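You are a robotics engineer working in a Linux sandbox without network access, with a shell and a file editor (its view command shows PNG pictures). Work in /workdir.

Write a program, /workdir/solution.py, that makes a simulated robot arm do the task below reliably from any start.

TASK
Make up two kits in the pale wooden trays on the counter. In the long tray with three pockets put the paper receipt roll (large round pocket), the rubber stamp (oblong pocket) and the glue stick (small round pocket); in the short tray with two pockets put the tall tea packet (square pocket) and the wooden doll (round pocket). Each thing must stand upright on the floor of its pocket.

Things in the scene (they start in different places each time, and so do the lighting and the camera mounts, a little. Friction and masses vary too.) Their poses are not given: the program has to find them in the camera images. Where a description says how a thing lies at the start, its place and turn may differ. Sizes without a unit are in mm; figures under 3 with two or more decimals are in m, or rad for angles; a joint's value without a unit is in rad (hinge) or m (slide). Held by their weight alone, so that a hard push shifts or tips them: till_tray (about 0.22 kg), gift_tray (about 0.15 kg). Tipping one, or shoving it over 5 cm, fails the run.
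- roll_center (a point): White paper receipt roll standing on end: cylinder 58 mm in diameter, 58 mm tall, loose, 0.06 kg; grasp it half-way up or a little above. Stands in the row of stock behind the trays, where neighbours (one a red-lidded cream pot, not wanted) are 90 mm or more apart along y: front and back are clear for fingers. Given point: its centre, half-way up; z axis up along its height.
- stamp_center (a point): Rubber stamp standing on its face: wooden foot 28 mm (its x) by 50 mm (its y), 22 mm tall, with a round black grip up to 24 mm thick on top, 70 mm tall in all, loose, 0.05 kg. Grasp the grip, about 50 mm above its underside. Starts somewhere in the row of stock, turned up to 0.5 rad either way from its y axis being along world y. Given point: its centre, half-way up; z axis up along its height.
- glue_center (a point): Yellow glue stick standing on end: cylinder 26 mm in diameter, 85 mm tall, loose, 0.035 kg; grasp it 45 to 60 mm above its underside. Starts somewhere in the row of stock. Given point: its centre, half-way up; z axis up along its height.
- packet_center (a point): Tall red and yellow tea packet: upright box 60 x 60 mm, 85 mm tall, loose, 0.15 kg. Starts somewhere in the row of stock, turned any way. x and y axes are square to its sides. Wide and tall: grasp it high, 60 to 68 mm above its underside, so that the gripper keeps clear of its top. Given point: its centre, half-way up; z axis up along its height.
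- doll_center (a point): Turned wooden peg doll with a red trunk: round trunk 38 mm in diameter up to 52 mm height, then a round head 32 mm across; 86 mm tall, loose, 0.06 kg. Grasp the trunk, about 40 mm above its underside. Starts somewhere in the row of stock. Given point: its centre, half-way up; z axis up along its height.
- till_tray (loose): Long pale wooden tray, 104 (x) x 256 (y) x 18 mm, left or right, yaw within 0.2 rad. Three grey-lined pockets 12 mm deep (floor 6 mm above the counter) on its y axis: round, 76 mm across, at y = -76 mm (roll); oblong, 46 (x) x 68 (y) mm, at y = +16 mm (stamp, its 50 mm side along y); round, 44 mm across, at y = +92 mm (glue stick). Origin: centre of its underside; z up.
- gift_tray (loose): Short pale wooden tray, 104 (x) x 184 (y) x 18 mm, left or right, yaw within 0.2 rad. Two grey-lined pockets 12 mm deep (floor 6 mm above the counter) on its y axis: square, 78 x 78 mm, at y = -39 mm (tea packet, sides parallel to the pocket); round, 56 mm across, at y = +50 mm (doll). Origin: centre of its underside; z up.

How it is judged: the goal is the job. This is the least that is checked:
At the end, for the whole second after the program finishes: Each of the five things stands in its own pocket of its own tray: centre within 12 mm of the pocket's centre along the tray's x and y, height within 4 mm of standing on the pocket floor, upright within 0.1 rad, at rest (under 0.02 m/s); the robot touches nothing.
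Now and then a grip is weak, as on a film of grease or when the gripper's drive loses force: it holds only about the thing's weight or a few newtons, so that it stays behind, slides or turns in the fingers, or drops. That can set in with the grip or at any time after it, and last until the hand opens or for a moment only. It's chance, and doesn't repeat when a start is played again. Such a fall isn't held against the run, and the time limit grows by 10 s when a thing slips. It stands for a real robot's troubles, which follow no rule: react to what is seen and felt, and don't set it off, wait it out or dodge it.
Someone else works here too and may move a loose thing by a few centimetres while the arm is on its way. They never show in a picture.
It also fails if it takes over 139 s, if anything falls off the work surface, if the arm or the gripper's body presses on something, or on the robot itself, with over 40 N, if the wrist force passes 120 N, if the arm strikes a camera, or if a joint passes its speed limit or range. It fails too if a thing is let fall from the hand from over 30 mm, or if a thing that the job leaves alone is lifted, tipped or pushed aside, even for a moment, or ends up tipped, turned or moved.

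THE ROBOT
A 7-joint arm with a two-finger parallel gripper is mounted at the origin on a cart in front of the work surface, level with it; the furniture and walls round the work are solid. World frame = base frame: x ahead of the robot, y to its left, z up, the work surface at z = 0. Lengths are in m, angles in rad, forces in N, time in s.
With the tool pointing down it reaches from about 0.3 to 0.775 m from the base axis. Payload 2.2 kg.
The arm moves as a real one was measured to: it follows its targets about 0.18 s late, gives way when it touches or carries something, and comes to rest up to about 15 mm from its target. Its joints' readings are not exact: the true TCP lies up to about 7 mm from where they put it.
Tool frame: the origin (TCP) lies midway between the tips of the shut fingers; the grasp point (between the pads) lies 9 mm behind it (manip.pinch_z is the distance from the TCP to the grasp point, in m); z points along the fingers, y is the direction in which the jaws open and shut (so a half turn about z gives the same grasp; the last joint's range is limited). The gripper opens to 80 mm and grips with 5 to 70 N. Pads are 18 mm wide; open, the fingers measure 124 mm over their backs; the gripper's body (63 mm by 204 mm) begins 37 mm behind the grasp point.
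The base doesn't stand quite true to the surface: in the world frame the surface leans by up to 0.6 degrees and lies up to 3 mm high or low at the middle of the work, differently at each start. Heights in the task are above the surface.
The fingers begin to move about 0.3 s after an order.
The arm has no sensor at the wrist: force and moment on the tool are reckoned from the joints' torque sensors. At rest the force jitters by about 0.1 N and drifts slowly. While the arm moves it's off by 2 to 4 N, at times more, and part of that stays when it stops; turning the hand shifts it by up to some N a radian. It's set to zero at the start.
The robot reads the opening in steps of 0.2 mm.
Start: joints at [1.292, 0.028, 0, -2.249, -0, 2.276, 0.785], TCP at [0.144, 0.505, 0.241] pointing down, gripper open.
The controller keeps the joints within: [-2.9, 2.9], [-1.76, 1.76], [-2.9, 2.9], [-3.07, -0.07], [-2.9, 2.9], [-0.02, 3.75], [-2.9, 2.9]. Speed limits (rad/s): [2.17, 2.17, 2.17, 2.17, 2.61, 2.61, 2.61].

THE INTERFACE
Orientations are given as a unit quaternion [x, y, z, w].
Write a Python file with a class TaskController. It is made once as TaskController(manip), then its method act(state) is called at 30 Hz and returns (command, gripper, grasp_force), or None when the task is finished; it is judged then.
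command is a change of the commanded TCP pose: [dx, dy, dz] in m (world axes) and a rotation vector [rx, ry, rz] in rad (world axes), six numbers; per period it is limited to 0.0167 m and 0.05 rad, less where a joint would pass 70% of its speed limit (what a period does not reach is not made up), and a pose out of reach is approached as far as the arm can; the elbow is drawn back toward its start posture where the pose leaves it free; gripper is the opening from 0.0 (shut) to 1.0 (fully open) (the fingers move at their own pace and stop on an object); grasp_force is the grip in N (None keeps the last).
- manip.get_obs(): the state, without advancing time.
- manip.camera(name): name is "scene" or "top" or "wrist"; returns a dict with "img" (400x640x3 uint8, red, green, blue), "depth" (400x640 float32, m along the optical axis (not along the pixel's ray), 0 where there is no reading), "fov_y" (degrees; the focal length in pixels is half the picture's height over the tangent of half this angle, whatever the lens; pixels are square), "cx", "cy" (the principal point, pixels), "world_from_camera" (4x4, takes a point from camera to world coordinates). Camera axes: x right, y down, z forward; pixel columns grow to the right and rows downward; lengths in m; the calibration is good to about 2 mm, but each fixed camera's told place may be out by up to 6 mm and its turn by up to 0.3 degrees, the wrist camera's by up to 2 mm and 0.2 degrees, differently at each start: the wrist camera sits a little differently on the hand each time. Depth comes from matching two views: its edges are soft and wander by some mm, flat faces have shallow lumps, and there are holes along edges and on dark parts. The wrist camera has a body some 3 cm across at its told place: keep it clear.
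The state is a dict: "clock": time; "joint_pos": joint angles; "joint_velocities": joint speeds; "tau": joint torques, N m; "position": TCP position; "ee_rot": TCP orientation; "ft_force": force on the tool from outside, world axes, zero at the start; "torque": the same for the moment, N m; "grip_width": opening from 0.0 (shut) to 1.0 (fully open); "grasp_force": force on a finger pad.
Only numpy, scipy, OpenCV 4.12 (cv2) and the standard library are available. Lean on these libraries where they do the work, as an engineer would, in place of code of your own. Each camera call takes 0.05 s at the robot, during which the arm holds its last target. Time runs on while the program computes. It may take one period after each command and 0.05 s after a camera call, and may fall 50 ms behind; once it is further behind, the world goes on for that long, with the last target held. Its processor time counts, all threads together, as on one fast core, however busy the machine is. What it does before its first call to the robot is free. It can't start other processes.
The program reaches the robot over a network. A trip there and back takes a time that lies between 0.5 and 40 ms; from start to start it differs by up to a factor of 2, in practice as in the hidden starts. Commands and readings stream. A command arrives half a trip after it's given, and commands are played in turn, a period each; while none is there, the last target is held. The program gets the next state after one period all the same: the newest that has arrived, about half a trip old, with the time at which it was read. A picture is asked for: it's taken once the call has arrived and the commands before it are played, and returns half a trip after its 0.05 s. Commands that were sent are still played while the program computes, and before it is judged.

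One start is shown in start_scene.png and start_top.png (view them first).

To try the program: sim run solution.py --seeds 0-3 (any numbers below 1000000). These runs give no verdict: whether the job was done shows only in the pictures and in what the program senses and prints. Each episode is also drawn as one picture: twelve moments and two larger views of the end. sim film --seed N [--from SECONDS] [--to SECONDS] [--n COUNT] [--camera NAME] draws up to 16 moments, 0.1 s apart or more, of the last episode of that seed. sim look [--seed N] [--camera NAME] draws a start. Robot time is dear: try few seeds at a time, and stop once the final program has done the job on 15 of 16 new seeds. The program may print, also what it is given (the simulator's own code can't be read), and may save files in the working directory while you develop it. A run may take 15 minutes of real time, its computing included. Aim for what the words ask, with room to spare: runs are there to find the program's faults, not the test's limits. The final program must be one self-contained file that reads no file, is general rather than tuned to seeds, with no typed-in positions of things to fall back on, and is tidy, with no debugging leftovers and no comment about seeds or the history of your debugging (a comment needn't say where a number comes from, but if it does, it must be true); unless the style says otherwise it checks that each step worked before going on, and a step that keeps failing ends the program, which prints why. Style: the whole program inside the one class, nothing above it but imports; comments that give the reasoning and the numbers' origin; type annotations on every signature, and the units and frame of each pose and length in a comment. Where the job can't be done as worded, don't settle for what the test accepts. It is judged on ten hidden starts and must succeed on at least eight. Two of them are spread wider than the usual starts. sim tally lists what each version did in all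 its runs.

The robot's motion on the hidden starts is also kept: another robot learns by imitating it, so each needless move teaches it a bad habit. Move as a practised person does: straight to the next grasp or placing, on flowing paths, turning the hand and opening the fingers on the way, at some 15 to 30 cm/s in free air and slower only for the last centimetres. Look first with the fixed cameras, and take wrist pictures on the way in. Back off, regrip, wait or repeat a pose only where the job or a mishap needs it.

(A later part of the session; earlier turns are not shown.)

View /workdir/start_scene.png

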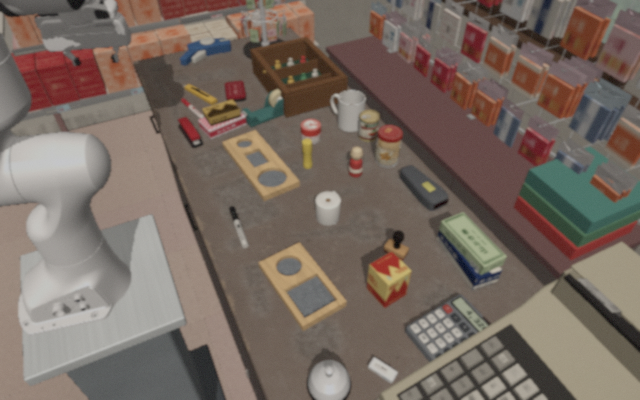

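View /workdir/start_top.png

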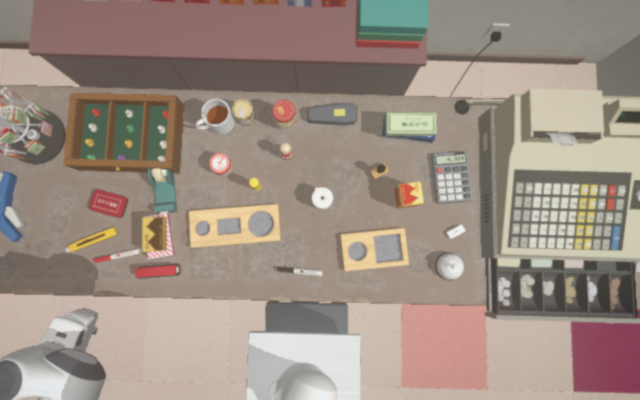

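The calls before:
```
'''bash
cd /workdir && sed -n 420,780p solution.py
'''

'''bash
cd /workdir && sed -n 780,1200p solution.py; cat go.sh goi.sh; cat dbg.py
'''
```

```text
            return self.plane, 0.003
        # The counter is the lowest wide surface: start low, and narrow the band to the scatter so
        # that the pockets' floors drop out.
        rise, noise = rise - np.percentile(rise[near], 25), 0.0015
        for _ in range(5):
            flat = abs(rise) < 2.5 * noise
            plane = np.linalg.lstsq(terms[flat], points[flat, 2], rcond=None)[0]
            rise = points[:, 2] - terms @ plane
            noise = max(1.2 * rise[flat].std(), 0.0006)
        return plane, noise

    def match(self, points: Array, votes: Array, pattern: Callable[[Array], Array], size: float,
              yaws: Array, near: Array | None) -> tuple[float, Array]:
        """Slides and turns a pattern over points (counter frame, m) to find where it fits best.

        The pattern is +1 on a face and -1 round it, at [x, y] in its own frame up to `size` m from
        its middle. Each point has two votes, for being on the face and for being round it, +1 at
        best. The pattern is tried at the yaws (rad), everywhere or just round `near` ([x, y], m). Returns
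        the score, 1 for full agreement and 0 for a blank surface, and the pose (counter frame).
        """
        half = int(size / self.CELL)
        # Someone may have moved it "a few centimetres": look 72 mm each way.
        low, high = (self.MAP_LOW, self.MAP_HIGH) if near is None else (near - 0.072, near + 0.072)
        shape = np.rint((high - low) / self.CELL).astype(int) + 2 * half + 1
        rows, columns = np.rint((points[:, :2] - low) / self.CELL).astype(int).T + half
        inside = (rows >= 0) & (rows < shape[0]) & (columns >= 0) & (columns < shape[1])
        index = rows[inside] * shape[1] + columns[inside]
        sums = np.transpose([np.bincount(index, column, shape.prod()) for column in votes[inside].T])
        ballot = np.float32(sums / np.bincount(index, None, shape.prod()).clip(1)[:, None]).reshape(*shape, 2)
        grid = (np.moveaxis(np.indices((2 * half + 1,) * 2), 0, -1) - half) * self.CELL
        best = (-np.inf, np.eye(4))
        for yaw in yaws:
            pose = self.make_pose(0.0, [0, 0, yaw])
            zones = pattern(grid @ pose[:2, :2])[..., None] == [1, -1]
            weights = zones / zones.sum(axis=(0, 1)) / 2
            scores = cv2.matchTemplate(ballot, np.float32(weights), cv2.TM_CCORR)
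            _, score, _, (column, row) = cv2.minMaxLoc(scores)
            if score > best[0]:
                pose[:2, 3] = low + np.array([row, column]) * self.CELL
                best = (score, pose)
        return best

    def find_tray(self, tray: Tray, view: View, anywhere: bool = False) -> Array | None:
        """A tray's pose (counter frame) from the edges of its top face, or None if not well seen."""
        points = view.points[view.points[:, 2] < self.RIM + 0.003 + 2 * view.noise]
        votes = np.where(points[:, 2] > self.RIM - np.clip(2.4 * view.noise, 0.003, 0.006), 1.0, -1.0)
        # Slide each point along its ray to the rim's height: then the votes change right at the edges.
        flat = view.eye + (points - view.eye) * ((self.RIM - view.eye[2]) / (points[:, 2:] - view.eye[2]))

        def pattern(spots: np.ndarray) -> np.ndarray:
            distance = self.face_distance(tray, spots)
            return -np.sign(distance) * (abs(distance) < 0.016)

        def mismatch(change: np.ndarray) -> np.ndarray:
            spots = (edge - change[:2]) @ cv2.Rodrigues(change * [0.0, 0.0, 1.0])[0][:2, :2]
            return edge_votes + np.tanh(self.face_distance(tray, spots) / (0.0012 + view.noise))

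        # The task gives the yaw as within 0.2 rad; allow well over that.
        yaws = np.linspace(-0.6, 0.6, 21) if anywhere else self.heading(tray.pose) + np.linspace(-0.2, 0.2, 5)
        score, pose = self.match(flat, np.c_[votes, -votes], pattern, tray.half_y + 0.04, yaws,
                                 None if anywhere else tray.pose[:2, 3])
        local = self.apply(np.linalg.inv(pose), flat)[:, :2]
        close = np.flatnonzero(abs(self.face_distance(tray, local)) < 0.010)
        if score < 0.2 or len(close) < 300:
            return None
        close = close[::len(close) // 2000 + 1]
        edge, edge_votes = local[close], votes[close]
        fit = least_squares(mismatch, np.zeros(3), x_scale=[0.003, 0.003, 0.03], ftol=1e-3, max_nfev=12)
        # Trust it only if few votes disagree and the edges in view pin it down in every direction.
        pinning = np.linalg.svd(fit.jac * [1, 1, 1 / tray.half_y], compute_uv=False)
        if np.mean(abs(fit.fun) > 1) > 0.2 or pinning[-1] < 0.15 * pinning[0]:
            return None
        return pose @ self.make_pose([*fit.x[:2], 0.0], [0, 0, fit.x[2]])

    def find_standing(self, thing: Thing, view: View, anywhere: bool = False) -> Array | None:
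        """A standing thing's rough pose (counter frame) from the height, shape and colour of its top."""
        heights = view.points[:, 2] - thing.pose[2, 3]
        tinted = ((view.colours >= thing.colour[::2]) & (view.colours <= thing.colour[1::2])).all(axis=1)
        # A thing stands free: anything tall round it counts heavily, or corners of boxes would do.
        on_top = np.interp(heights - thing.height, [-0.015, -0.008, 0.004, 0.010], [-1, 1, 1, -1])
        votes = np.c_[np.minimum(on_top, np.where(tinted, 1.0, -0.4)),
                      np.where(heights < thing.height - 0.018, 1.0, -3.0)]
        radius = max(r for z, r in thing.outline if z > 1000 * thing.height - 20) / 1000 if thing.outline else 0.0

        def pattern(spots: np.ndarray) -> np.ndarray:
            distance = (np.linalg.norm(spots, axis=-1) - radius if thing.outline
                        else abs(spots).max(axis=-1) - thing.width / 2)
            return 1.0 * (distance < -0.002) - ((distance > 0.005) & (distance < 0.015))

        yaws = self.heading(thing.pose) + (np.zeros(1) if thing.outline else np.radians(np.arange(-45, 45, 15)))
        score, pose = self.match(view.points, votes, pattern, 0.06, yaws, None if anywhere else thing.pose[:2, 3])
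        pose[2, 3] = thing.pose[2, 3]
        return pose if score > 0.4 else None

    def loose_points(self, thing: Thing, view: View) -> Array:
        """The points (counter frame, m) that nothing but this thing accounts for."""
        points = view.points[view.points[:, 2] > 0.002 + 2 * view.noise]
        known = self.swell(self.heights(thing), 0.004 if view.tool is not None else 0.012)
        return points[points[:, 2] > known[self.cells(points)] + 0.002 + 2 * view.noise]

    def fit_thing(self, thing: Thing, view: View, points: Array, guess: Array,
                  upright: bool) -> tuple[float, Array]:
        """Fits a thing's shape to points near a guessed pose (counter frame, m).

        Returns the misfit, under 1 for a fit that can be trusted, and the pose.
        """
        middle = np.array([0.0, 0.0, thing.height / 2])
        # A light pull toward the guess settles what the view leaves open; a hard one locks a turn.
        pull = np.array([0.1] * 3 + [1.0 if upright else 0.015] * 2 + [0.015 if any(thing.block) else 1.0])

        def residuals(change: np.ndarray) -> np.ndarray:
            moved = (local - middle - change[:3]) @ cv2.Rodrigues(change[3:])[0] + middle
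            return np.r_[self.thing_distance(thing, moved), pull * change]

        pose = guess
        points = points[np.linalg.norm(points - self.apply(guess, middle), axis=1) < 0.085]
        points = points[::len(points) // 900 + 1]
        for reach in (0.022, 0.006):  # first gather widely, then drop the strays
            local = self.apply(np.linalg.inv(pose), points)
            local = local[self.thing_distance(thing, local) < reach]
            # Only its upper part shows that a thing stands: a lying stamp has a foot too.
            if len(local) < 40 or upright and np.sum(local[:, 2] > 0.75 * thing.height) < 10:
                return np.inf, guess
            change = least_squares(residuals, np.zeros(6), loss="soft_l1", f_scale=0.001 + view.noise,
                                   x_scale=[0.01] * 3 + [0.3] * 3, ftol=3e-3, gtol=None, max_nfev=10).x
            pose = pose @ self.make_pose(middle + change[:3], change[3:]) @ self.make_pose(-middle)
        distances = self.thing_distance(thing, self.apply(np.linalg.inv(pose), points))
        share = np.mean(abs(distances[distances < 0.012]) > 0.002 + 2 * view.noise)
        sunk = max(0.0, -self.apply(pose, thing.skin[:600])[:, 2].min() - 0.002)  # into the counter
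        return share / 0.3 + self.seen_through(thing, pose, view) / 0.2 + sunk / 0.004, pose

    def seen_through(self, thing: Thing, pose: Array, view: View) -> float:
        """Share of a thing's surface, at this pose (counter frame), where the camera saw thin air."""
        u, v, depth = view.projection @ np.c_[self.apply(pose, thing.skin[:600]), np.ones(600)].T
        rows, columns = np.rint(v / depth).astype(int), np.rint(u / depth).astype(int)
        shown = (rows >= 0) & (rows < view.depth.shape[0]) & (columns >= 0) & (columns < view.depth.shape[1])
        beyond = view.depth[rows[shown], columns[shown]] - depth[shown]
        return float(np.sum(np.isfinite(beyond) & (beyond > 0.004 + 3 * view.noise)) / max(shown.sum(), 1))

    def survey(self) -> None:
        """Finds the trays, the things and the clutter with the top camera."""
        view = self.snap("top")
        for item in self.trays + self.things:
            find = self.find_tray if item in self.trays else self.find_standing
            pose = find(item, view, anywhere=True)
            if pose is None:
                raise self.Failure(f"can't find the {item.name}")
            item.pose = pose
        for thing in self.things:
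            raised = view.points[view.points[:, 2] > 0.010]
            raised = raised[(raised[:, 2] > 0.026) | (np.linalg.norm(raised[:, :2] - thing.pose[:2, 3], axis=1) < 0.03)]
            guesses = thing.pose @ self.spins(8)[:4 if thing.fits == 2 else 1]
            fits = [self.fit_thing(thing, view, raised, guess, upright=True) for guess in guesses]
            pose = fits[int(np.argmin([misfit for misfit, _ in fits]))][1]
            thing.pose = self.make_pose([*pose[:2, 3], 0.0], [0, 0, self.heading(pose)])
        heights = np.zeros(self.MAP_SHAPE, np.float32)
        np.maximum.at(heights, self.cells(view.points), np.float32(view.points[:, 2]))
        heights = cv2.medianBlur(heights, 3)
        kit = self.swell(self.kit_heights(), 0.012)
        ours = heights < np.where(kit > 0, kit + 0.012, 0.008)  # the rest under 8 mm is noise
        self.clutter = np.where(ours, np.float32(0), heights)

    def note(self, item: Thing | Tray, pose: Array) -> None:
        """Records a pose (counter frame) from the wrist camera, and so registers the top camera."""
        if item.name not in self.offsets:
            self.offsets[item.name] = pose[:2, 3] - item.pose[:2, 3] + self.shift
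            # The two cameras differ by up to about 20 mm; more than that means it was moved.
            usual = [offset for offset in self.offsets.values() if np.linalg.norm(offset) < 0.022]
            shift = np.median(usual, axis=0) if usual else self.shift
            for other in self.things + self.trays:
                if other.name not in self.offsets:
                    other.pose[:2, 3] += shift - self.shift
            self.shift = shift
        self.relocate(item, pose)

    def relocate(self, item: Thing | Tray, pose: Array) -> None:
        """Sets a pose (counter frame); a tray takes the things that stand in it along."""
        for thing in self.things:
            if thing.done and self.tray_for(thing) is item:
                thing.pose = pose @ np.linalg.inv(item.pose) @ thing.pose
        item.pose = pose

    def glance(self, in_hand: Thing | None) -> Steps:
        """Looks with the top camera for whatever someone has moved, or has fallen, since last seen."""
        view = self.snap("top")
        for item in self.trays + [thing for thing in self.things if thing is not in_hand and not thing.lost]:
            if item in self.trays:
                pose = self.find_tray(item, view)
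            elif (gone := self.seen_through(item, item.pose, view)) > 0.1:
                pose = self.find_standing(item, view)
                if pose is None and gone > 0.4:
                    item.lost, item.done = True, False
            else:
                continue
            # Smaller differences are as likely to be this camera's own error.
            if pose is not None and np.linalg.norm((pose - item.pose)[:2, 3]) > 0.014:
                self.relocate(item, pose)
                if item in self.things:
                    item.done = False
            yield

    def track(self, thing: Thing, view: View) -> bool:
        """Updates a resting thing's pose from a wrist picture; returns whether it was seen."""
        upright = self.lean(thing.pose) < 0.1
        points = self.loose_points(thing, view)
        for guess in (self.find_standing(thing, view) if upright else None, thing.pose):
            if guess is not None:
                misfit, pose = self.fit_thing(thing, view, points, guess, upright)
                if misfit < 1:
                    self.note(thing, pose)
                    return True
        return False

    def track_others(self, thing: Thing, view: View) -> None:
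        """Updates the other waiting things wherever a wrist picture shows they are not as mapped."""
        for other in self.things:
            if not (other is thing or other.done or other.lost) and self.seen_through(other, other.pose, view) > 0.1:
                before = other.pose[:2, 3].copy()
                if self.track(other, view) and np.linalg.norm(other.pose[:2, 3] - before) > 0.016:
                    self.replan = True

    def track_held(self, thing: Thing, view: View) -> bool:
        """Updates the held thing's pose from a wrist picture; returns whether it is in the hand."""
        points = self.loose_points(thing, view)
        # It is where it was in the hand, or has stayed behind, or has swung about the pads.
        pads = self.make_pose([0.0, 0.0, -self.manip.pinch_z])
        swings = pads @ self.make_pose(0.0, np.outer([0.6, -0.6, 1.2, -1.2], [0, 1, 0])) @ np.linalg.inv(pads)
        for guess in (view.tool @ self.held, thing.pose, *(view.tool @ swings @ self.held)):
            misfit, pose = self.fit_thing(thing, view, points, guess, upright=False)
            if misfit < 1:
                thing.pose, self.held = pose, np.linalg.inv(view.tool) @ pose
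                return True
        return False

    def check_placed(self, view: View) -> bool:
        """Looks back at the thing last let go of; returns False if that is not where it belongs."""
        thing, self.unchecked = self.unchecked, None
        if thing is None:
            return True
        misfit, pose = self.fit_thing(thing, view, self.loose_points(thing, view), thing.pose, upright=False)
        if misfit < 1:
            thing.pose = pose
        thing.done = misfit < 1 and self.in_pocket(thing)
        thing.lost = not thing.done
        return thing.done

    def heaps(self, thing: Thing, view: View) -> list[Array]:
        """Clusters of points (counter frame, m) that could be this thing, the largest first."""
        points = self.loose_points(thing, view)
        # Between half-way up the slimmest thing lying down and the tallest standing on a tray's rim.
        points = points[(points[:, 2] > 0.015) & (points[:, 2] < 0.11)]
        points = points[points[:, 2] > self.swell(self.heights(thing), 0.012)[self.cells(points)] + 0.004]
        taken = np.zeros(self.MAP_SHAPE, bool)
        taken[self.cells(points)] = True
        # Opening the mask drops the thin trails that soft edges leave in the depth.
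        labels, count = ndimage.label(ndimage.binary_opening(ndimage.binary_closing(taken), np.ones((3, 3))))
        areas = np.bincount(labels.ravel(), minlength=count + 1)
        return [points[labels[self.cells(points)] == label]
                for label in np.argsort(-areas) if label and areas[label] >= 15]

    def recognise(self, thing: Thing, view: View) -> Array | None:
        """The pose (counter frame) of a thing that may stand, lean or lie anywhere in a wrist picture."""
        points, fits = self.loose_points(thing, view), []
        for heap in self.heaps(thing, view)[:3]:
            top = np.percentile(heap[:, 2], 97)
            crown = heap[heap[:, 2] > top - 0.015, :2].mean(axis=0)
            guesses = [self.make_pose([*crown, top - thing.height]) @ spin
                       for spin in self.spins(8)[:4 if any(thing.block) else 1]]
            # Or it leans or lies, pointing any of eight ways; the stamp on either side of its foot.
            middle = [*(heap[:, :2].min(axis=0) + heap[:, :2].max(axis=0)) / 2, max(top - thing.width / 2, top / 2)]
            guesses += [self.make_pose(middle) @ way @ self.make_pose(0.0, [0, lean, 0]) @ side
                        @ self.make_pose([0, 0, -thing.height / 2])
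                        for way in self.spins(8) for side in self.spins(4)[:2 if thing.fits == 2 else 1]
                        for lean in ((np.pi / 2, 0.7) if top > thing.width + 0.012 else (np.pi / 2,))]
            near = points[np.linalg.norm(points - middle, axis=1) < 0.06]
            for guess in guesses:
                misfit, pose = self.fit_thing(thing, view, points, guess, upright=False)
                if misfit < 1 and pose[2, 2] > -0.5:
                    stray = abs(self.thing_distance(thing, self.apply(np.linalg.inv(pose), near))).clip(0, 0.003)
                    # The roll and the packet have the same shape every way up. Then the least
                    # turn from how it was last seen is the likeliest.
                    turn = np.linalg.norm(pose[:3, 2] - thing.pose[:3, 2]) + 20 * np.linalg.norm((pose - thing.pose)[:2, 3])
                    fits.append((stray.mean() + 0.0003 * misfit + 0.00002 * turn, pose))
        return fits[int(np.argmin([score for score, _ in fits]))][1] if fits else None

    # ------------------------------------------------------------------ planning

    def hand_points(self, gap: float) -> Array:
        """Points on the outside of the hand (tool frame, m) with the pads `gap` m apart."""
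        def slab(xs: Any, ys: Any, zs: Any) -> np.ndarray:
            return np.stack(np.meshgrid(xs, ys, zs), axis=-1).reshape(-1, 3)

        # The fingers thicken from 14 mm at the tips to 26 mm at the root, as the wrist camera shows.
        finger = np.vstack([slab([-0.01, 0.01], gap / 2 + np.array([0.0, back]), [z])
                            for z, back in ((0.0, 0.014), (-0.02, 0.016), (-0.03, 0.022), (-0.04, 0.026))])
        palm = -0.037 - self.manip.pinch_z + 0.004  # 4 mm to spare
        body = slab(np.linspace(-0.032, 0.032, 5), np.linspace(-0.102, 0.102, 13), [palm])
        back = slab([-0.032, 0.032], np.linspace(-0.102, 0.102, 13), [palm - 0.03, palm - 0.06])
        camera = slab(*[[-0.018, 0.0, 0.018]] * 3) + np.linalg.inv(self.camera_from_tool)[:3, 3]
        wrist = np.vstack([self.spins(10)[:, :3, 0] * 0.055 + [0, 0, z] for z in (-0.12, -0.16, -0.20)])
        return np.vstack([finger, finger * [1, -1, 1], body, back, camera, wrist])

    def open_for(self, thing: Thing) -> float:
        """Gap (m) at which the pads pass round a thing."""
        return min(self.JAWS, thing.width + 2 * self.FINGER_GAP)

    def stances_for(self, poses: Array) -> Array:
        """Stances for tool poses (counter frame), with the yaws that the last joint can reach."""
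        # The last joint is in the middle of its range when the yaw is 45 degrees past the azimuth.
        return self.stance_of(poses, np.arctan2(poses[..., 1, 3], poses[..., 0, 3]) + np.pi / 4)

    def swollen_maps(self, without: Thing) -> Array:
        """The height map (m) without one thing, widened by each of the MARGINS."""
        heights = self.heights(without)
        return np.array([self.swell(heights, margin) for margin in self.MARGINS])

    def rate(self, poses: Array, maps: Array, outline: Array, before: Array) -> Array:
        """Costs of taking tool poses (counter frame) after the stance `before`, in rad of turning.

        `maps` are from swollen_maps, `outline` the hand's points (tool frame, m).
        """
        stances = self.stances_for(poses)
        points = self.apply(poses, outline)
        rows, columns = self.cells(points)
        touching = points[..., 2] < maps[:, rows, columns] + 0.002
        wrist = abs(stances[:, 5] - np.arctan2(stances[:, 1], stances[:, 0]) - np.pi / 4)
        tilt = np.linalg.norm(stances[:, 3:5], axis=1)
        cost = np.array([0.0, 0.25, 0.7, 1.6, 3.5, 8.0, 16.0])[touching.any(axis=-1).sum(axis=0)] + touching[0].sum(axis=-1)
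        cost += abs(stances[:, 5] - before[5]) + 2 * tilt**2 + np.maximum(wrist - 1.8, 0.0)
        # The last joint ends at 2.9 rad, and the hand must stay off the counter.
        return np.where((wrist < 2.65) & (tilt < 1.15) & (points[..., 2].min(axis=1) > 0.001), cost, np.inf)

    def reachable(self, pose: Array, maps: Array) -> bool:
        """Whether the arm can tilt the tool to this pose (counter frame), by a dry run from here."""
        goal, joints = self.stances_for(pose), np.array(self.state["joint_pos"])
        if np.linalg.norm(goal[3:5]) < self.SLIGHT_TILT:
            return True
        for wanted in self.pose_of(np.linspace(self.target, goal, 14)[[*range(1, 14), -1, -1]]):
            links, jacobian = self.kinematics(joints)
            tool = links[-1] @ self.make_pose(0.0, [0, 0, -np.pi / 4])  # the hand's turn on the flange
            error = np.r_[(wanted - tool)[:3, 3], Rotation.from_matrix(wanted[:3, :3] @ tool[:3, :3].T).as_rotvec()]
            step = np.linalg.pinv(jacobian) @ error
            joints += step
            if abs(step).max() > 0.5 or (abs(joints - self.RANGES.mean(axis=1)) > np.ptp(self.RANGES, axis=1) / 2 - 0.25).any():
                return False
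        # With the hand tilted the end of the forearm comes low: allow it a ball of 75 mm radius.
        ball = links[4, :3, 3] + self.spins(10)[:, :3, 0] * 0.05 - [0, 0, 0.075]
        return joints[3] < -0.8 and bool((ball[:, 2] > maps[-1][self.cells(ball)]).all())

    def grasps(self, thing: Thing, outline: Array) -> Array:
        """Tool poses (thing frame) that would hold a thing; `outline` is from hand_points.

        A standing thing is taken from straight above. A fallen one is also offered slanted grasps,
        which share the quarter turn that stands it up between tilting the hand one way to pick and
        the other way to place.
        """
        def around(hold: float, slant: float, skew: float) -> np.ndarray:  # m, rad, rad
            return (self.make_pose([0.0, 0.0, hold]) @ self.spins(36 if thing.outline else 4)
                    @ self.make_pose(0.0, [0, slant, 0]) @ self.make_pose(0.0, [0, 0, skew])
                    @ self.make_pose([0.0, 0.0, -self.manip.pinch_z], [np.pi, 0, 0]))
```

```text

        if self.lean(thing.pose) < self.SLIGHT_TILT:
            return around(thing.hold, 0.0, 0.0)
        kinds = [(thing.hold, sign * np.radians(slant), 0.0) for slant in (0, 20, 35, 45, 57, 90, 115) for sign in (1, -1)]
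        if thing.width < 0.04 and not any(thing.block):
            # In a tight spot a slim round thing can be taken anywhere along it, and askew: the
            # closing pads square it up.
            kinds += [(hold, np.pi / 2, skew) for hold in (0.015, 0.035, 0.068) for skew in (-0.5, -0.25, 0, 0.25, 0.5)]
        lowest, found = max(self.apply(thing.pose, thing.skin)[:, 2].min(), 0.0), []
        for grasp in np.concatenate([around(*kind) for kind in kinds]):
            pick = thing.pose @ grasp
            if abs(pick[2, 1]) < (0.1 if thing.outline else 0.35) and pick[2, 2] < -0.5:  # jaws level, from above
                # Draw back along the fingers if the palm would touch it, or the tips what it lies on.
                back = max(-self.apply(np.linalg.inv(grasp), thing.skin)[:, 2].min() - 0.042,
                           (lowest + 0.0035 - self.apply(pick, outline[:32])[:, 2].min()) / -pick[2, 2], 0.0)
                found.append(grasp @ self.make_pose([0.0, 0.0, -back]))
        return np.reshape(found, (-1, 4, 4))

    def choose_grasp(self, thing: Thing) -> tuple[float, Array]:
        """The grasp (tool pose, thing frame) that best suits both picking and placing, and its cost."""
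        maps, outline = self.swollen_maps(thing), self.hand_points(self.open_for(thing))
        grasps, best = self.grasps(thing, outline), (np.inf, np.eye(4))
        if not len(grasps):
            return best
        picks = thing.pose @ grasps
        costs = self.rate(picks, maps, outline, self.target)
        for stance in thing.blocked:
            costs += 6.0 * (np.linalg.norm((self.stances_for(picks) - stance) * [10, 10, 10, 1, 1, 1], axis=1) < 0.25)
        for index in np.argsort(costs):
            if costs[index] >= best[0]:
                break
            if self.reachable(picks[index], maps):
                onward, _ = self.choose_seat(thing, grasps[index], self.stances_for(picks[index]), maps, outline)
                if costs[index] + onward < best[0]:
                    best = (costs[index] + onward, grasps[index])
        return best

    def choose_seat(self, thing: Thing, grasp: Array, before: Array, maps: Array,
                    outline: Array) -> tuple[float, Array]:
        """The best pose (counter frame) to put a thing down in, held by this grasp, and its cost.

        That is in its pocket, unless the hand would be well tilted. Then it is stood on a free part
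        of the counter, to be taken again from above; or, failing that, laid there across the arm's
        reach, where there is room to stand it up. The other arguments are as for `rate`.
        """
        if -grasp[2, 2] > np.cos(2 * self.SLIGHT_TILT):
            seats = self.pocket(thing) @ self.spins(thing.fits)
            costs = np.zeros(len(seats))
        else:
            spots = np.argwhere(self.swell(maps[-1], 0.028)[::8, ::8] == 0) * 8 * self.CELL + self.MAP_LOW
            spots = spots[(abs(np.linalg.norm(spots, axis=1) - 0.52) < 0.12) & (spots[:, 0] > 0.36)]  # easy reach
            spots = spots[np.argsort(np.linalg.norm(spots - thing.pose[:2, 3], axis=1))[:60:5]]
            lying = thing.pose.copy()
            skin = thing.skin @ lying[:3, :3].T
            lying[:3, 3] = -np.r_[skin[:, :2].mean(axis=0), skin[:, 2].min()]
            seats = np.reshape([self.make_pose([*spot, 0.0]) @ self.spins(12) @ attitude
                                for spot in spots for attitude in (np.eye(4), lying)], (-1, 4, 4))
            if not len(seats):
                return np.inf, thing.pose
            outward = abs(np.sum(seats[:, :2, 2] * seats[:, :2, 3], axis=1))
            elbow_room = self.swell(maps[-1], 0.08)[self.cells(seats[:, :3, 3])] < 0.03
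            costs = 4 * np.linalg.norm((seats - thing.pose)[:, :2, 3], axis=1)
            costs += (seats[:, 2, 2] < 0.999) * (7.0 + 4 * outward - 2 * elbow_room)
        costs += self.rate(seats @ grasp, maps, outline, before)
        for index in np.argsort(costs)[:60]:
            if np.isfinite(costs[index]) and self.reachable(seats[index] @ grasp, maps):
                return costs[index], seats[index]
        return np.inf, thing.pose

    def choose_next(self) -> Steps:
        """Returns the thing that starts the shortest round, putting off those that are hemmed in."""
        waiting = [thing for thing in self.things if not thing.done]
        if not waiting:
            return None
        for thing in waiting:
            if thing.lost:  # first, since there is no telling what it is in the way of
                return thing
        ends = {thing: self.pocket(thing)[:2, 3] for thing in waiting}
        costs = dict.fromkeys(waiting, np.inf)
        for order in permutations(waiting):
            starts = [self.target[:2]] + [ends[thing] for thing in order]
            length = sum(np.linalg.norm(thing.pose[:2, 3] - start) for thing, start in zip(order, starts))
            costs[order[0]] = min(costs[order[0]], length)
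        for thing in waiting:
            yield
            costs[thing] += 0.08 * min(self.choose_grasp(thing)[0], 50.0)  # 1 rad counts as 80 mm
        return min(costs, key=costs.get)

    def plan(self, goal: Array, heights: Array, outlines: tuple[Array, Array],
             headroom: float) -> tuple[Array, Array, Array]:
        """The lowest arch from the present target to a goal stance (counter frame) over a height map.

        `outlines` are the moving points (tool frame, m) in the first and second half; the arch
        aims at least `headroom` m above the goal. Returns times (s), stances, and the share of the
        way across. It is a quintic Bezier curve with doubled corners, so it leaves and arrives
        vertically with no kink in between.
        """
        start = self.target
        basis = BPoly(np.eye(6)[:, None, :], [0, 1])(np.linspace(0, 1, 81))
        share = basis[:, 3:].sum(axis=1)
        stances = start + np.outer(share, goal - start)
        stances[:, 2] = 0.0
        poses = self.pose_of(stances)
        narrow, wide = self.swell(heights, 0.012), self.swell(heights, 0.024)
        needed = np.zeros(len(share))
        for half, outline, end in ((share < 0.5, outlines[0], 0), (share >= 0.5, outlines[1], -1)):
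            points = self.apply(poses[half], outline)
            # Straight above either end, the room was already judged in choosing the grasp. Farther
            # away the arm is faster and less exact, and gets a wider berth.
            aside = np.linalg.norm(points - self.apply(poses[end], outline), axis=-1).max(axis=1)
            below = np.where(aside[:, None] < 0.03, narrow[self.cells(points)], wide[self.cells(points)])
            needed[half] = np.where(aside > 0.005, (below + 0.014 - points[..., 2]).max(axis=1), 0.0)

        headroom *= min(1.0, np.linalg.norm((goal - start)[:2]) / 0.03)
        rises = np.arange(0.0, 0.25, 0.008)
        first, second = (corner.ravel() for corner in np.meshgrid(start[2] + rises, goal[2] + headroom + rises))
        arches = np.c_[np.full_like(first, start[2]), first, first, second, second,
                       np.full_like(first, goal[2])] @ basis.T
        effort = first + second + 0.5 * abs(first - second) + 50 * (needed - arches).max(axis=1).clip(0)
        stances[:, 2] = arches[np.argmin(effort)]

        # Speed along it: capped in bends and over the first and last centimetres, then by acceleration.
        steps = np.diff(stances, axis=0)
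        lengths = np.maximum(np.linalg.norm(steps[:, :3], axis=1),
                             np.linalg.norm(steps[:, 3:], axis=1) * self.SPEED / self.TURN_SPEED) + 1e-7
        along = np.r_[0.0, np.cumsum(lengths)]
        bend = np.linalg.norm(np.diff(steps[:, :3] / lengths[:, None], axis=0), axis=1) / lengths[1:]
        cap = np.minimum(self.SPEED, np.minimum(0.04 + 4.0 * along, 0.025 + 4.0 * (along[-1] - along)))
        cap = np.r_[0.0, np.minimum(cap[1:-1], np.sqrt(self.ACCELERATION / (bend + 1e-3))), 0.0]
        speed = np.sqrt((cap**2 + 2 * self.ACCELERATION * abs(along - along[:, None])).min(axis=1))
        return np.r_[0.0, np.cumsum(2 * lengths / (speed[1:] + speed[:-1]))], stances, share

    # ------------------------------------------------------------------ moving

    def travel(self, aim: Callable[[], Array], path: tuple[Array, Array, Array], gate: float,
               first_look: float, look: Callable[[View], bool], feel: Callable[[float], None]) -> Steps:
        """Follows a planned path while wrist pictures refine its goal.

        `aim` gives the goal stance (counter frame) as now known. `look` takes in each picture and
        says if it confirmed the goal; the first is taken `first_look` m above the start. `feel` is
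        called every period with the share of the way across. The tool comes closer than `gate` m
        above the goal only once that is confirmed and the tool is lined up. Returns False if the
        move has to be planned anew: the goal has shifted far or can't be seen, or the way is blocked.
        """
        times, stances, share = path
        above = np.flatnonzero(stances[:, 2] > stances[-1, 2] + gate)
        gate_time = times[above[-1]] if len(above) else 0.0
        last = max(gate_time - 0.12, 0.0)
        first = min(times[np.argmax(stances[:, 2] > stances[0, 2] + first_look)] + self.LAG, last)
        # Pictures at most 0.6 s apart up to the gate, and a close one when the arm itself is there.
        marks = list(np.linspace(first, last, int(np.ceil((last - first) / 0.6)) + 1))
        marks += [gate_time + 0.22] * int(gate_time + 0.4 < times[-1])
        progress, pace, clock, stalled = 0.0, 1.0, self.state["clock"], 0.0
        correction, change, confirmed, shoot, shot = np.zeros(6), np.zeros(6), False, False, clock
        self.grounded = self.replan = False
        while progress < times[-1]:
            if shoot:
                confirmed = look(self.snap("wrist")) or progress > gate_time + 0.2
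                change, shot = aim() - stances[-1], self.state["clock"]
                if self.replan or np.linalg.norm(change[:3]) > 0.02 or np.linalg.norm(change[3:]) > 0.25:
                    return False
            elapsed, clock = self.state["clock"] - clock, self.state["clock"]
            across = float(np.interp(progress, times, share))
            feel(across)
            if np.linalg.norm(self.push()) > 12.0:  # the reading strays by about 4 N in free air
                yield from self.back_off("touched something on the way")
                return False
            correction += (change * [across, across, 1, across, across, across] - correction) * 0.25

            # The arm swings wide by up to 12 mm as it stops coming across. So the path eases up toward
            # the gate, and goes on through as fast as the arm itself lines up.
            astray = np.linalg.norm((self.error() + correction - change * across)[:2])
            limit = gate_time + confirmed * np.interp(astray, [0.003, 0.009], [0.4, 0.0])
            through = progress > gate_time + 0.2
            pace = min(pace + 0.2, 1.0 if through else float(np.clip((limit - progress) / 0.22, 0.0, 1.0)))
            if progress >= last and not through:
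                stalled += elapsed
                if stalled > 2.0:
                    yield from self.back_off("could not line up" if confirmed else "lost sight of the goal")
                    return False
                if not confirmed and clock > shot + 0.3 and not shoot:
                    marks.insert(0, 0.0)
            progress += min(elapsed, 0.1) * pace * np.interp(self.backlog, [0.004, 0.02], [1.0, 0.3])

            # A picture holds the target for about three periods. Leading by one beforehand and
            # catching up afterward keeps the arm's speed even.
            shoot = bool(marks) and progress >= marks[0]
            if shoot:
                marks.pop(0)
            ahead = progress + shoot * pace * self.PERIOD
            now, soon = np.transpose([np.interp([ahead, ahead + 0.1], times, column) for column in stances.T])
            self.target, self.velocity = now + correction, (soon - now) / 0.1 * pace
            yield
        self.target = stances[-1] + change
        return True

    def glide(self, goal: Array) -> Steps:
        """Moves straight to a stance (counter frame) without looking."""
        start, self.grounded = self.target, False
        seconds = max(1.5 * np.linalg.norm((goal - start)[:3]) / self.SPEED + 0.2,
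                      1.5 * np.linalg.norm((goal - start)[3:]) / self.TURN_SPEED)
        for share in np.linspace(0, 1, int(seconds / self.PERIOD) + 1)[1:]:
            self.target = start + (goal - start) * share**2 * (3 - 2 * share)
            self.velocity = (goal - start) * 6 * share * (1 - share) / seconds
            yield

    def settle(self) -> Steps:
        """Lets the arm catch up with its target."""
        def there() -> bool:
            return np.linalg.norm(self.error()[:3]) < 0.006

        yield from self.until(there, 2 * self.LAG)

    def back_off(self, why: str) -> Steps:
        """Takes the load off whatever stopped the hand, and rises 35 mm from where it really is."""
        print(f"Backing off: {why}")
        self.stopped = True
        self.target, self.trim = self.target + self.error() * [1, 1, 1, 0, 0, 0], self.bias.copy()
        yield from self.glide(self.target + [0, 0, 0.035, 0, 0, 0])
        yield from self.settle()

    # ------------------------------------------------------------------ the job

    def pick(self, thing: Thing) -> Steps:
        """Goes to a thing, closes on it and checks the grip."""
        def aim() -> np.ndarray:
            return self.stance_of(thing.pose @ grasp, yaw)

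        def look(view: TaskController.View) -> bool:
            nonlocal seen
            if not self.check_placed(view):
                raise self.Mishap("put off, since the last thing is not standing in its pocket")
            self.track_others(thing, view)
            seen = self.track(thing, view)
            return seen

        def feel(across: float) -> None:
            if across > 0.1:  # by now the fingers are clear of the last thing
                self.opening = self.open_for(thing)

        def arrived() -> bool:  # early by less than the time the fingers take to start
            error = self.error()
            return np.linalg.norm(error[:2]) < 0.004 and error[2] < 0.010 or self.push()[2] > 5.0

        def closed() -> bool:
            gaps.append(self.gap())
            stopped = gaps[0] < self.open_for(thing) - 0.004 and gaps[0] - gaps[-1] < 0.001 and len(gaps) == gaps.maxlen
            return self.state["grasp_force"] > 0.7 * self.GRIP_FORCE or stopped

        for attempt in range(3):
            seen, self.stopped = True, False
            cost, grasp = self.choose_grasp(thing)
            if not np.isfinite(cost):
                raise self.Failure(f"the {thing.name} lies where the hand can't take it")
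            yaw = self.stances_for(thing.pose @ grasp)[5]
            gate = self.apply(thing.pose, thing.skin)[:, 2].max() + 0.012 - aim()[2]
            outlines = (self.hand_points(self.opening), self.hand_points(self.open_for(thing)))
            path = self.plan(aim(), self.heights(), outlines, gate + 0.03)
            if (yield from self.travel(aim, path, gate, 0.035, look, feel)):
                yield from self.until(arrived, 0.8)
                if np.linalg.norm(self.error()[:2]) < 0.007 and self.push()[2] <= 5.0:
                    break
                yield from self.back_off("the fingers were stopped short")
            if self.stopped and seen:
                thing.blocked.append(aim())
            if not seen or attempt == 2:
                thing.lost = True
                raise self.Mishap("could not get the fingers round it")

        gaps: deque[float] = deque(maxlen=7)
        self.opening, self.squeeze = 0.0, self.GRIP_FORCE
        yield
        yield from self.glance(thing)  # while the fingers close
        yield from self.until(closed, 1.5)
        self.grounded = True
        view = self.snap("wrist")
        self.held = np.linalg.inv(view.tool) @ thing.pose
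        if not 0.6 * thing.width < self.gap() < thing.width + 0.006 or not self.track_held(thing, view):
            raise self.Mishap("the grasp missed")
        if self.state["grasp_force"] < 0.5 * self.GRIP_FORCE:
            raise self.Mishap("the grip is weak")

    def place(self, thing: Thing) -> Steps:
        """Carries the held thing to its seat and stands it there."""
        tray, width, start, origin, taken = self.tray_for(thing), self.gap(), self.target, thing.pose, self.held

        def aim() -> np.ndarray:
            return self.stance_of(tray.pose @ seat @ np.linalg.inv(self.held), yaw)

        def give_way(why: str, travelled: float) -> None:
            # While still over the place it came from (`travelled` m), put it back and grip anew.
            # Later the pocket is as near as any safe place: squeeze harder, and let `aim` make up
            # for how it has slid or turned.
            if travelled < 0.008:
                raise self.Mishap(why)
            self.squeeze = 2 * self.GRIP_FORCE

        def look(view: TaskController.View) -> bool:
            if not self.track_held(thing, view):
                raise self.Mishap("it left the hand")
            pads = self.apply(np.linalg.inv([self.held, taken]), np.array([[0.0, 0.0, -self.manip.pinch_z]]))
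            if np.linalg.norm(pads[0] - pads[1]) > 0.005:
                give_way("it slides in the fingers", np.linalg.norm((thing.pose - origin)[:2, 3]))
            self.track_others(thing, view)
            pose = self.find_tray(tray, view) if pocketing else None
            if pose is not None:
                self.note(tray, pose)
            return pose is not None or not pocketing

        def feel(across: float) -> None:
            if self.gap() < width - 0.003 and self.state["grasp_force"] < 0.5 or self.gap() < 0.5 * width:
                raise self.Mishap("it slipped from the fingers")
            if self.state["grasp_force"] < 0.3 * self.GRIP_FORCE:
                give_way("the grip has gone weak", np.linalg.norm((self.target - start)[:2]))

        def seated() -> bool:
            feel(1.0)
            return self.error()[2] < 0.003 or self.push()[2] > 4.0

        for attempt in range(4):
            cost, pose = self.choose_seat(thing, np.linalg.inv(self.held), self.target, self.swollen_maps(thing),
                                          self.hand_points(self.open_for(thing)))
            if np.isfinite(cost):  # if not, the last choice stands
                seat, pocketing = np.linalg.inv(tray.pose) @ pose, np.allclose(pose[:3, 3], self.pocket(thing)[:3, 3])
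                yaw = self.stances_for(pose @ np.linalg.inv(self.held))[5]
            elif attempt == 0:
                raise self.Mishap("it can't be put anywhere as it is held")
            outline = np.vstack([self.hand_points(width), self.apply(self.held, thing.skin[:250])])
            gate = self.RIM - self.POCKET_FLOOR + 0.008
            path = self.plan(aim(), self.heights(thing), (outline, outline), gate + 0.03)
            if (yield from self.travel(aim, path, gate, 0.010, look, feel)):
                yield from self.until(seated, 0.8)
                if self.error()[2] < 0.006:
                    thing.pose, thing.done = tray.pose @ seat, pocketing
                    thing.lost = self.lean(thing.pose) > self.SLIGHT_TILT  # laid down, it may roll
                    self.unchecked = thing if pocketing else None
                    return
                yield from self.back_off("the thing met the rim")
                look(self.snap("wrist"))
        raise self.Mishap("could not get it into its pocket")

    def release(self, thing: Thing, width: float) -> Steps:
        """Waits until the pads, `width` m apart on the thing, have begun to leave it."""
        def parted() -> bool:
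            return self.gap() > min(width + 0.002, self.opening - 0.002) and self.gap() > thing.width / 2

        if not (yield from self.until(parted, 1.5)):
            raise self.Failure("the gripper does not open")

    def let_go(self, thing: Thing) -> Steps:
        """After a mishap with the fingers shut: sets down whatever they still hold, and opens them."""
        def landed() -> bool:
            return self.push()[2] > 4.0 or self.error()[2] < 0.002

        self.target = self.target + [0, 0, max(self.error()[2], 0.0), 0, 0, 0]  # don't go on down onto it
        yield from self.settle()
        if self.gap() > 0.4 * thing.width and self.state["grasp_force"] > 0.5:
            if not self.track_held(thing, self.snap("wrist")):
                thing.pose = self.pose_of(self.target) @ self.held
            skin = self.apply(thing.pose, thing.skin)
            drop = (skin[:, 2] - self.heights(thing)[self.cells(skin)]).min()
            if drop > 0.004:
                bottom, self.grounded = self.target[2] + self.error()[2] - drop, True
                while self.target[2] > bottom and self.push()[2] < 4.0:
                    speed = min(0.12, 0.03 + 3 * (self.target[2] - bottom))
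                    self.target = self.target - [0, 0, speed * self.PERIOD, 0, 0, 0]
                    yield
                yield from self.until(landed, 0.5)
                self.target = self.target + [0, 0, max(self.error()[2], 0.0), 0, 0, 0]
        self.opening, self.grounded, thing.lost = self.open_for(thing), True, True
        yield from self.release(thing, self.opening - 0.008)

    def search(self, thing: Thing) -> Steps:
        """Finds a thing whose pose is in doubt, and sees that it has come to rest."""
        if self.lean(thing.pose) < 0.1 and self.track(thing, self.snap("wrist")):
            thing.lost = False
            return
        # From 160 mm up the wrist camera takes in about 0.3 by 0.5 m, and the hand clears everything.
        yield from self.glide(np.r_[self.target[:2], max(self.target[2], 0.16), self.target[3:]])
        yield from self.glance(thing)
        seen = None
        for attempt in range(8):
            yield from self.settle()
            pose = self.recognise(thing, self.snap("wrist"))
            if pose is not None:
                middles = [self.apply(p, np.array([0, 0, thing.height / 2])) for p in (pose, seen) if p is not None]
                thing.pose = seen = pose
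                if len(middles) == 2 and np.linalg.norm(middles[0] - middles[1]) < 0.003:
                    thing.lost = False
                    self.offsets.setdefault(thing.name, self.shift)
                    return
                yield
                continue
            heaps = self.heaps(thing, self.snap("top")) or self.heaps(thing, self.snap("scene"))
            spot = heaps[0][:, :2].mean(axis=0) if heaps else thing.pose[:2, 3] + [0, 0.12 * (-1) ** attempt]
            spot *= np.clip(np.linalg.norm(spot), 0.35, 0.72) / np.linalg.norm(spot)
            # Each time from another side, in case something hides it.
            yaw = np.arctan2(spot[1], spot[0]) + (np.pi / 2, 0.0, 2.5, -0.8)[attempt % 4]
            yield from self.glide(np.array([*spot, 0.16, 0.0, 0.0, yaw if attempt else self.target[5]]))
        raise self.Failure(f"can't find the {thing.name} again")

    def job(self) -> Steps:
        """The whole job, one step per period."""
        self.command = self.reading()
        self.target = self.command.copy()
        mount = self.manip.camera("wrist")["world_from_camera"]
        self.camera_from_tool = np.linalg.inv(mount) @ self.pose_of(self.command)
        self.survey()
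        thing = yield from self.choose_next()
        while thing is not None:
            if thing.tries >= self.TRIES:
                raise self.Failure(f"the {thing.name} is not in its pocket after {self.TRIES} tries")
            width = 0.0
            try:
                if thing.lost:
                    yield from self.search(thing)
                    thing.done = self.in_pocket(thing)
                else:
                    thing.tries += 1
                    yield from self.pick(thing)
                    yield from self.place(thing)
cat solution.py dbg.py > dev.py; sim run dev.py --seeds $1
(cat solution.py dbg.py; echo "WHICH='$2'; DIST=$3"; cat inj.py) > devi.py; sim run devi.py --seeds $1

import time as _t, pickle as _p, os as _os
_Base=TaskController
class TaskController(_Base):
    def __init__(s,m):
        super().__init__(m); s.log=[]; s.shots=[]; s.ev=[]; s.G=None; s.gates=[]; s.stall=[]
        s.manip=type('M',(),{})(); s.manip.pinch_z=m.pinch_z; s.manip.get_obs=m.get_obs
        def cam(n):
            c=m.camera(n); s.shots.append((n,dict(c,depth=c['depth'],img=c['img']),m.get_obs())); return c
        s.manip.camera=cam
    def say(s,*a): s.ev.append('%6.2f '%s.state['clock']+' '.join(str(x) for x in a))
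    def act(s,st):
        try: r=super().act(st)
        except Exception:
            import traceback; print(traceback.format_exc()); r=None
        if s.G is not None and s.reading()[2]-s.floor<s.G[0]()[2]+s.G[1]-.008:
            e=(s.reading()-s.G[0]())[:2]*1e3; s.gates.append(round(float(np.hypot(*e)),1)); s.say('gate err',np.round(e,1),'bias',np.round(s.bias*1e3,1)); s.G=None
        s.log.append((dict(st),s.target.copy(),s.command.copy(),s.trim.copy(),s.floor,s.opening))
        if r is None:
            k=len([f for f in _os.listdir('data') if f.startswith('r')])
            while True:
                try: open('data/r%d.pkl'%k,'x').close(); break
                except FileExistsError: k+=1
            sh=[(n,dict(c,depth=np.uint16(np.clip(c['depth'],0,6)*1e4),img=cv2.imencode('.jpg',c['img'])[1]),o) for n,c,o in s.shots[:100]]
            _p.dump((s.log,sh,s.ev),open('data/r%d.pkl'%k,'wb')); open('data/e%d.txt'%k,'w').write('\n'.join(s.ev)+'\n')
            print('log',k,[ (t.name,t.done,t.tries) for t in s.things])
            print(' '.join(e.split('FINAL')[1].split('yaw')[0] for e in s.ev if 'FINAL' in e))
            print('gates',s.gates,'extra',s.stall)
            for e in s.ev:
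                if '!!' in e: print(e)
        return r
    def f(s,p): return '[%.1f %.1f %.1f] yaw %.2f lean %.3f'%(*(p[:3,3]*1e3),s.heading(p),s.lean(p))
    def fit_thing(s,t,v,pts,g,upright):
        m,p=super().fit_thing(t,v,pts,g,upright)
        if v.tool is not None and not t.lost: s.say('   fit #%d'%(len(s.shots)-1),t.name,'%.2f'%m,'thru %.2f'%s.seen_through(t,p,v),s.f(p),'tool',np.round(v.tool[:3,3]*1e3))
        return m,p
    def find_tray(s,t,v,anywhere=False):
        p=super().find_tray(t,v,anywhere); s.say('   tray',t.name,None if p is None else s.f(p))
        return p
    def track(s,t,v):
        p=t.pose.copy(); r=super().track(t,v)
        return r
    def track_held(s,t,v):
        h=s.held.copy(); r=super().track_held(t,v); g=np.linalg.inv(s.held)
        s.say('   held',r,np.round(g[:3,3]*1e3,1),'tilt %.3f'%np.arccos(min(1,-g[2,2])),'gap %.1f F %.1f'%(s.gap()*1e3,s.state['grasp_force']))
        if abs(g[2,3]-np.linalg.inv(h)[2,3])>.004: s.say('!! slid',t.name,round((g[2,3]-np.linalg.inv(h)[2,3])*1e3,1))
        return r
    def check_placed(s,v):
        t=s.unchecked; r=super().check_placed(v)
        if t is not None and s.unchecked is None: s.say('FINAL',t.name,t.done,s.f(np.linalg.inv(s.pocket(t))@t.pose))
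        return r
    def plan(s,*a):
        r=super().plan(*a); s.say('plan T %.2f peak %.0f'%(r[0][-1],r[1][:,2].max()*1e3),'goal',np.round(a[0][:3]*1e3),np.round(a[0][3:],2)); return r
    def choose_grasp(s,t):
        r=super().choose_grasp(t); s.say('   grasp',t.name,'%.2f'%r[0]); return r
    def pick(s,t):
        s.say('PICK',t.name,s.f(t.pose))
        try: r=yield from super().pick(t)
        except s.Mishap as e: s.say('!! mishap',t.name,e); raise
        s.say('gripped err',np.round(s.error()*1e3,1)); return r
    def place(s,t):
        s.say('PLACE',t.name)
        try: r=yield from super().place(t)
        except s.Mishap as e: s.say('!! mishap',t.name,e); raise
        s.say('placed err',np.round(s.error()*1e3,1),np.round(s.push(),1)); return r
    def relocate(s,t,p):
        if np.linalg.norm((p-t.pose)[:2,3])>.014: s.say('!! relocate',t.name,np.round((p-t.pose)[:2,3]*1e3))
        super().relocate(t,p)
    def back_off(s,why):
        s.say('!! back off',why,np.round(s.push(),1),np.round(s.error()*1e3,1)); yield from super().back_off(why)
    def recognise(s,t,v):
        p=super().recognise(t,v); s.say('!! recognise #%d'%(len(s.shots)-1),t.name,None if p is None else s.f(p)+' axis %s'%np.round(p[:3,2],2)); return p
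    def travel(s,aim,path,gate,*a):
        t0=s.state['clock']; n=len(s.shots); g=super().travel(aim,path,gate,*a); armed=False
        try:
            while True:
                next(g)
                if not armed and s.reading()[2]-s.floor>aim()[2]+gate and np.linalg.norm((s.reading()-aim())[:2])<.08: s.G=(aim,gate); armed=True
                yield
        except StopIteration as e:
            s.stall.append(round(float(s.state['clock']-t0-path[0][-1]),1)); return e.value
```

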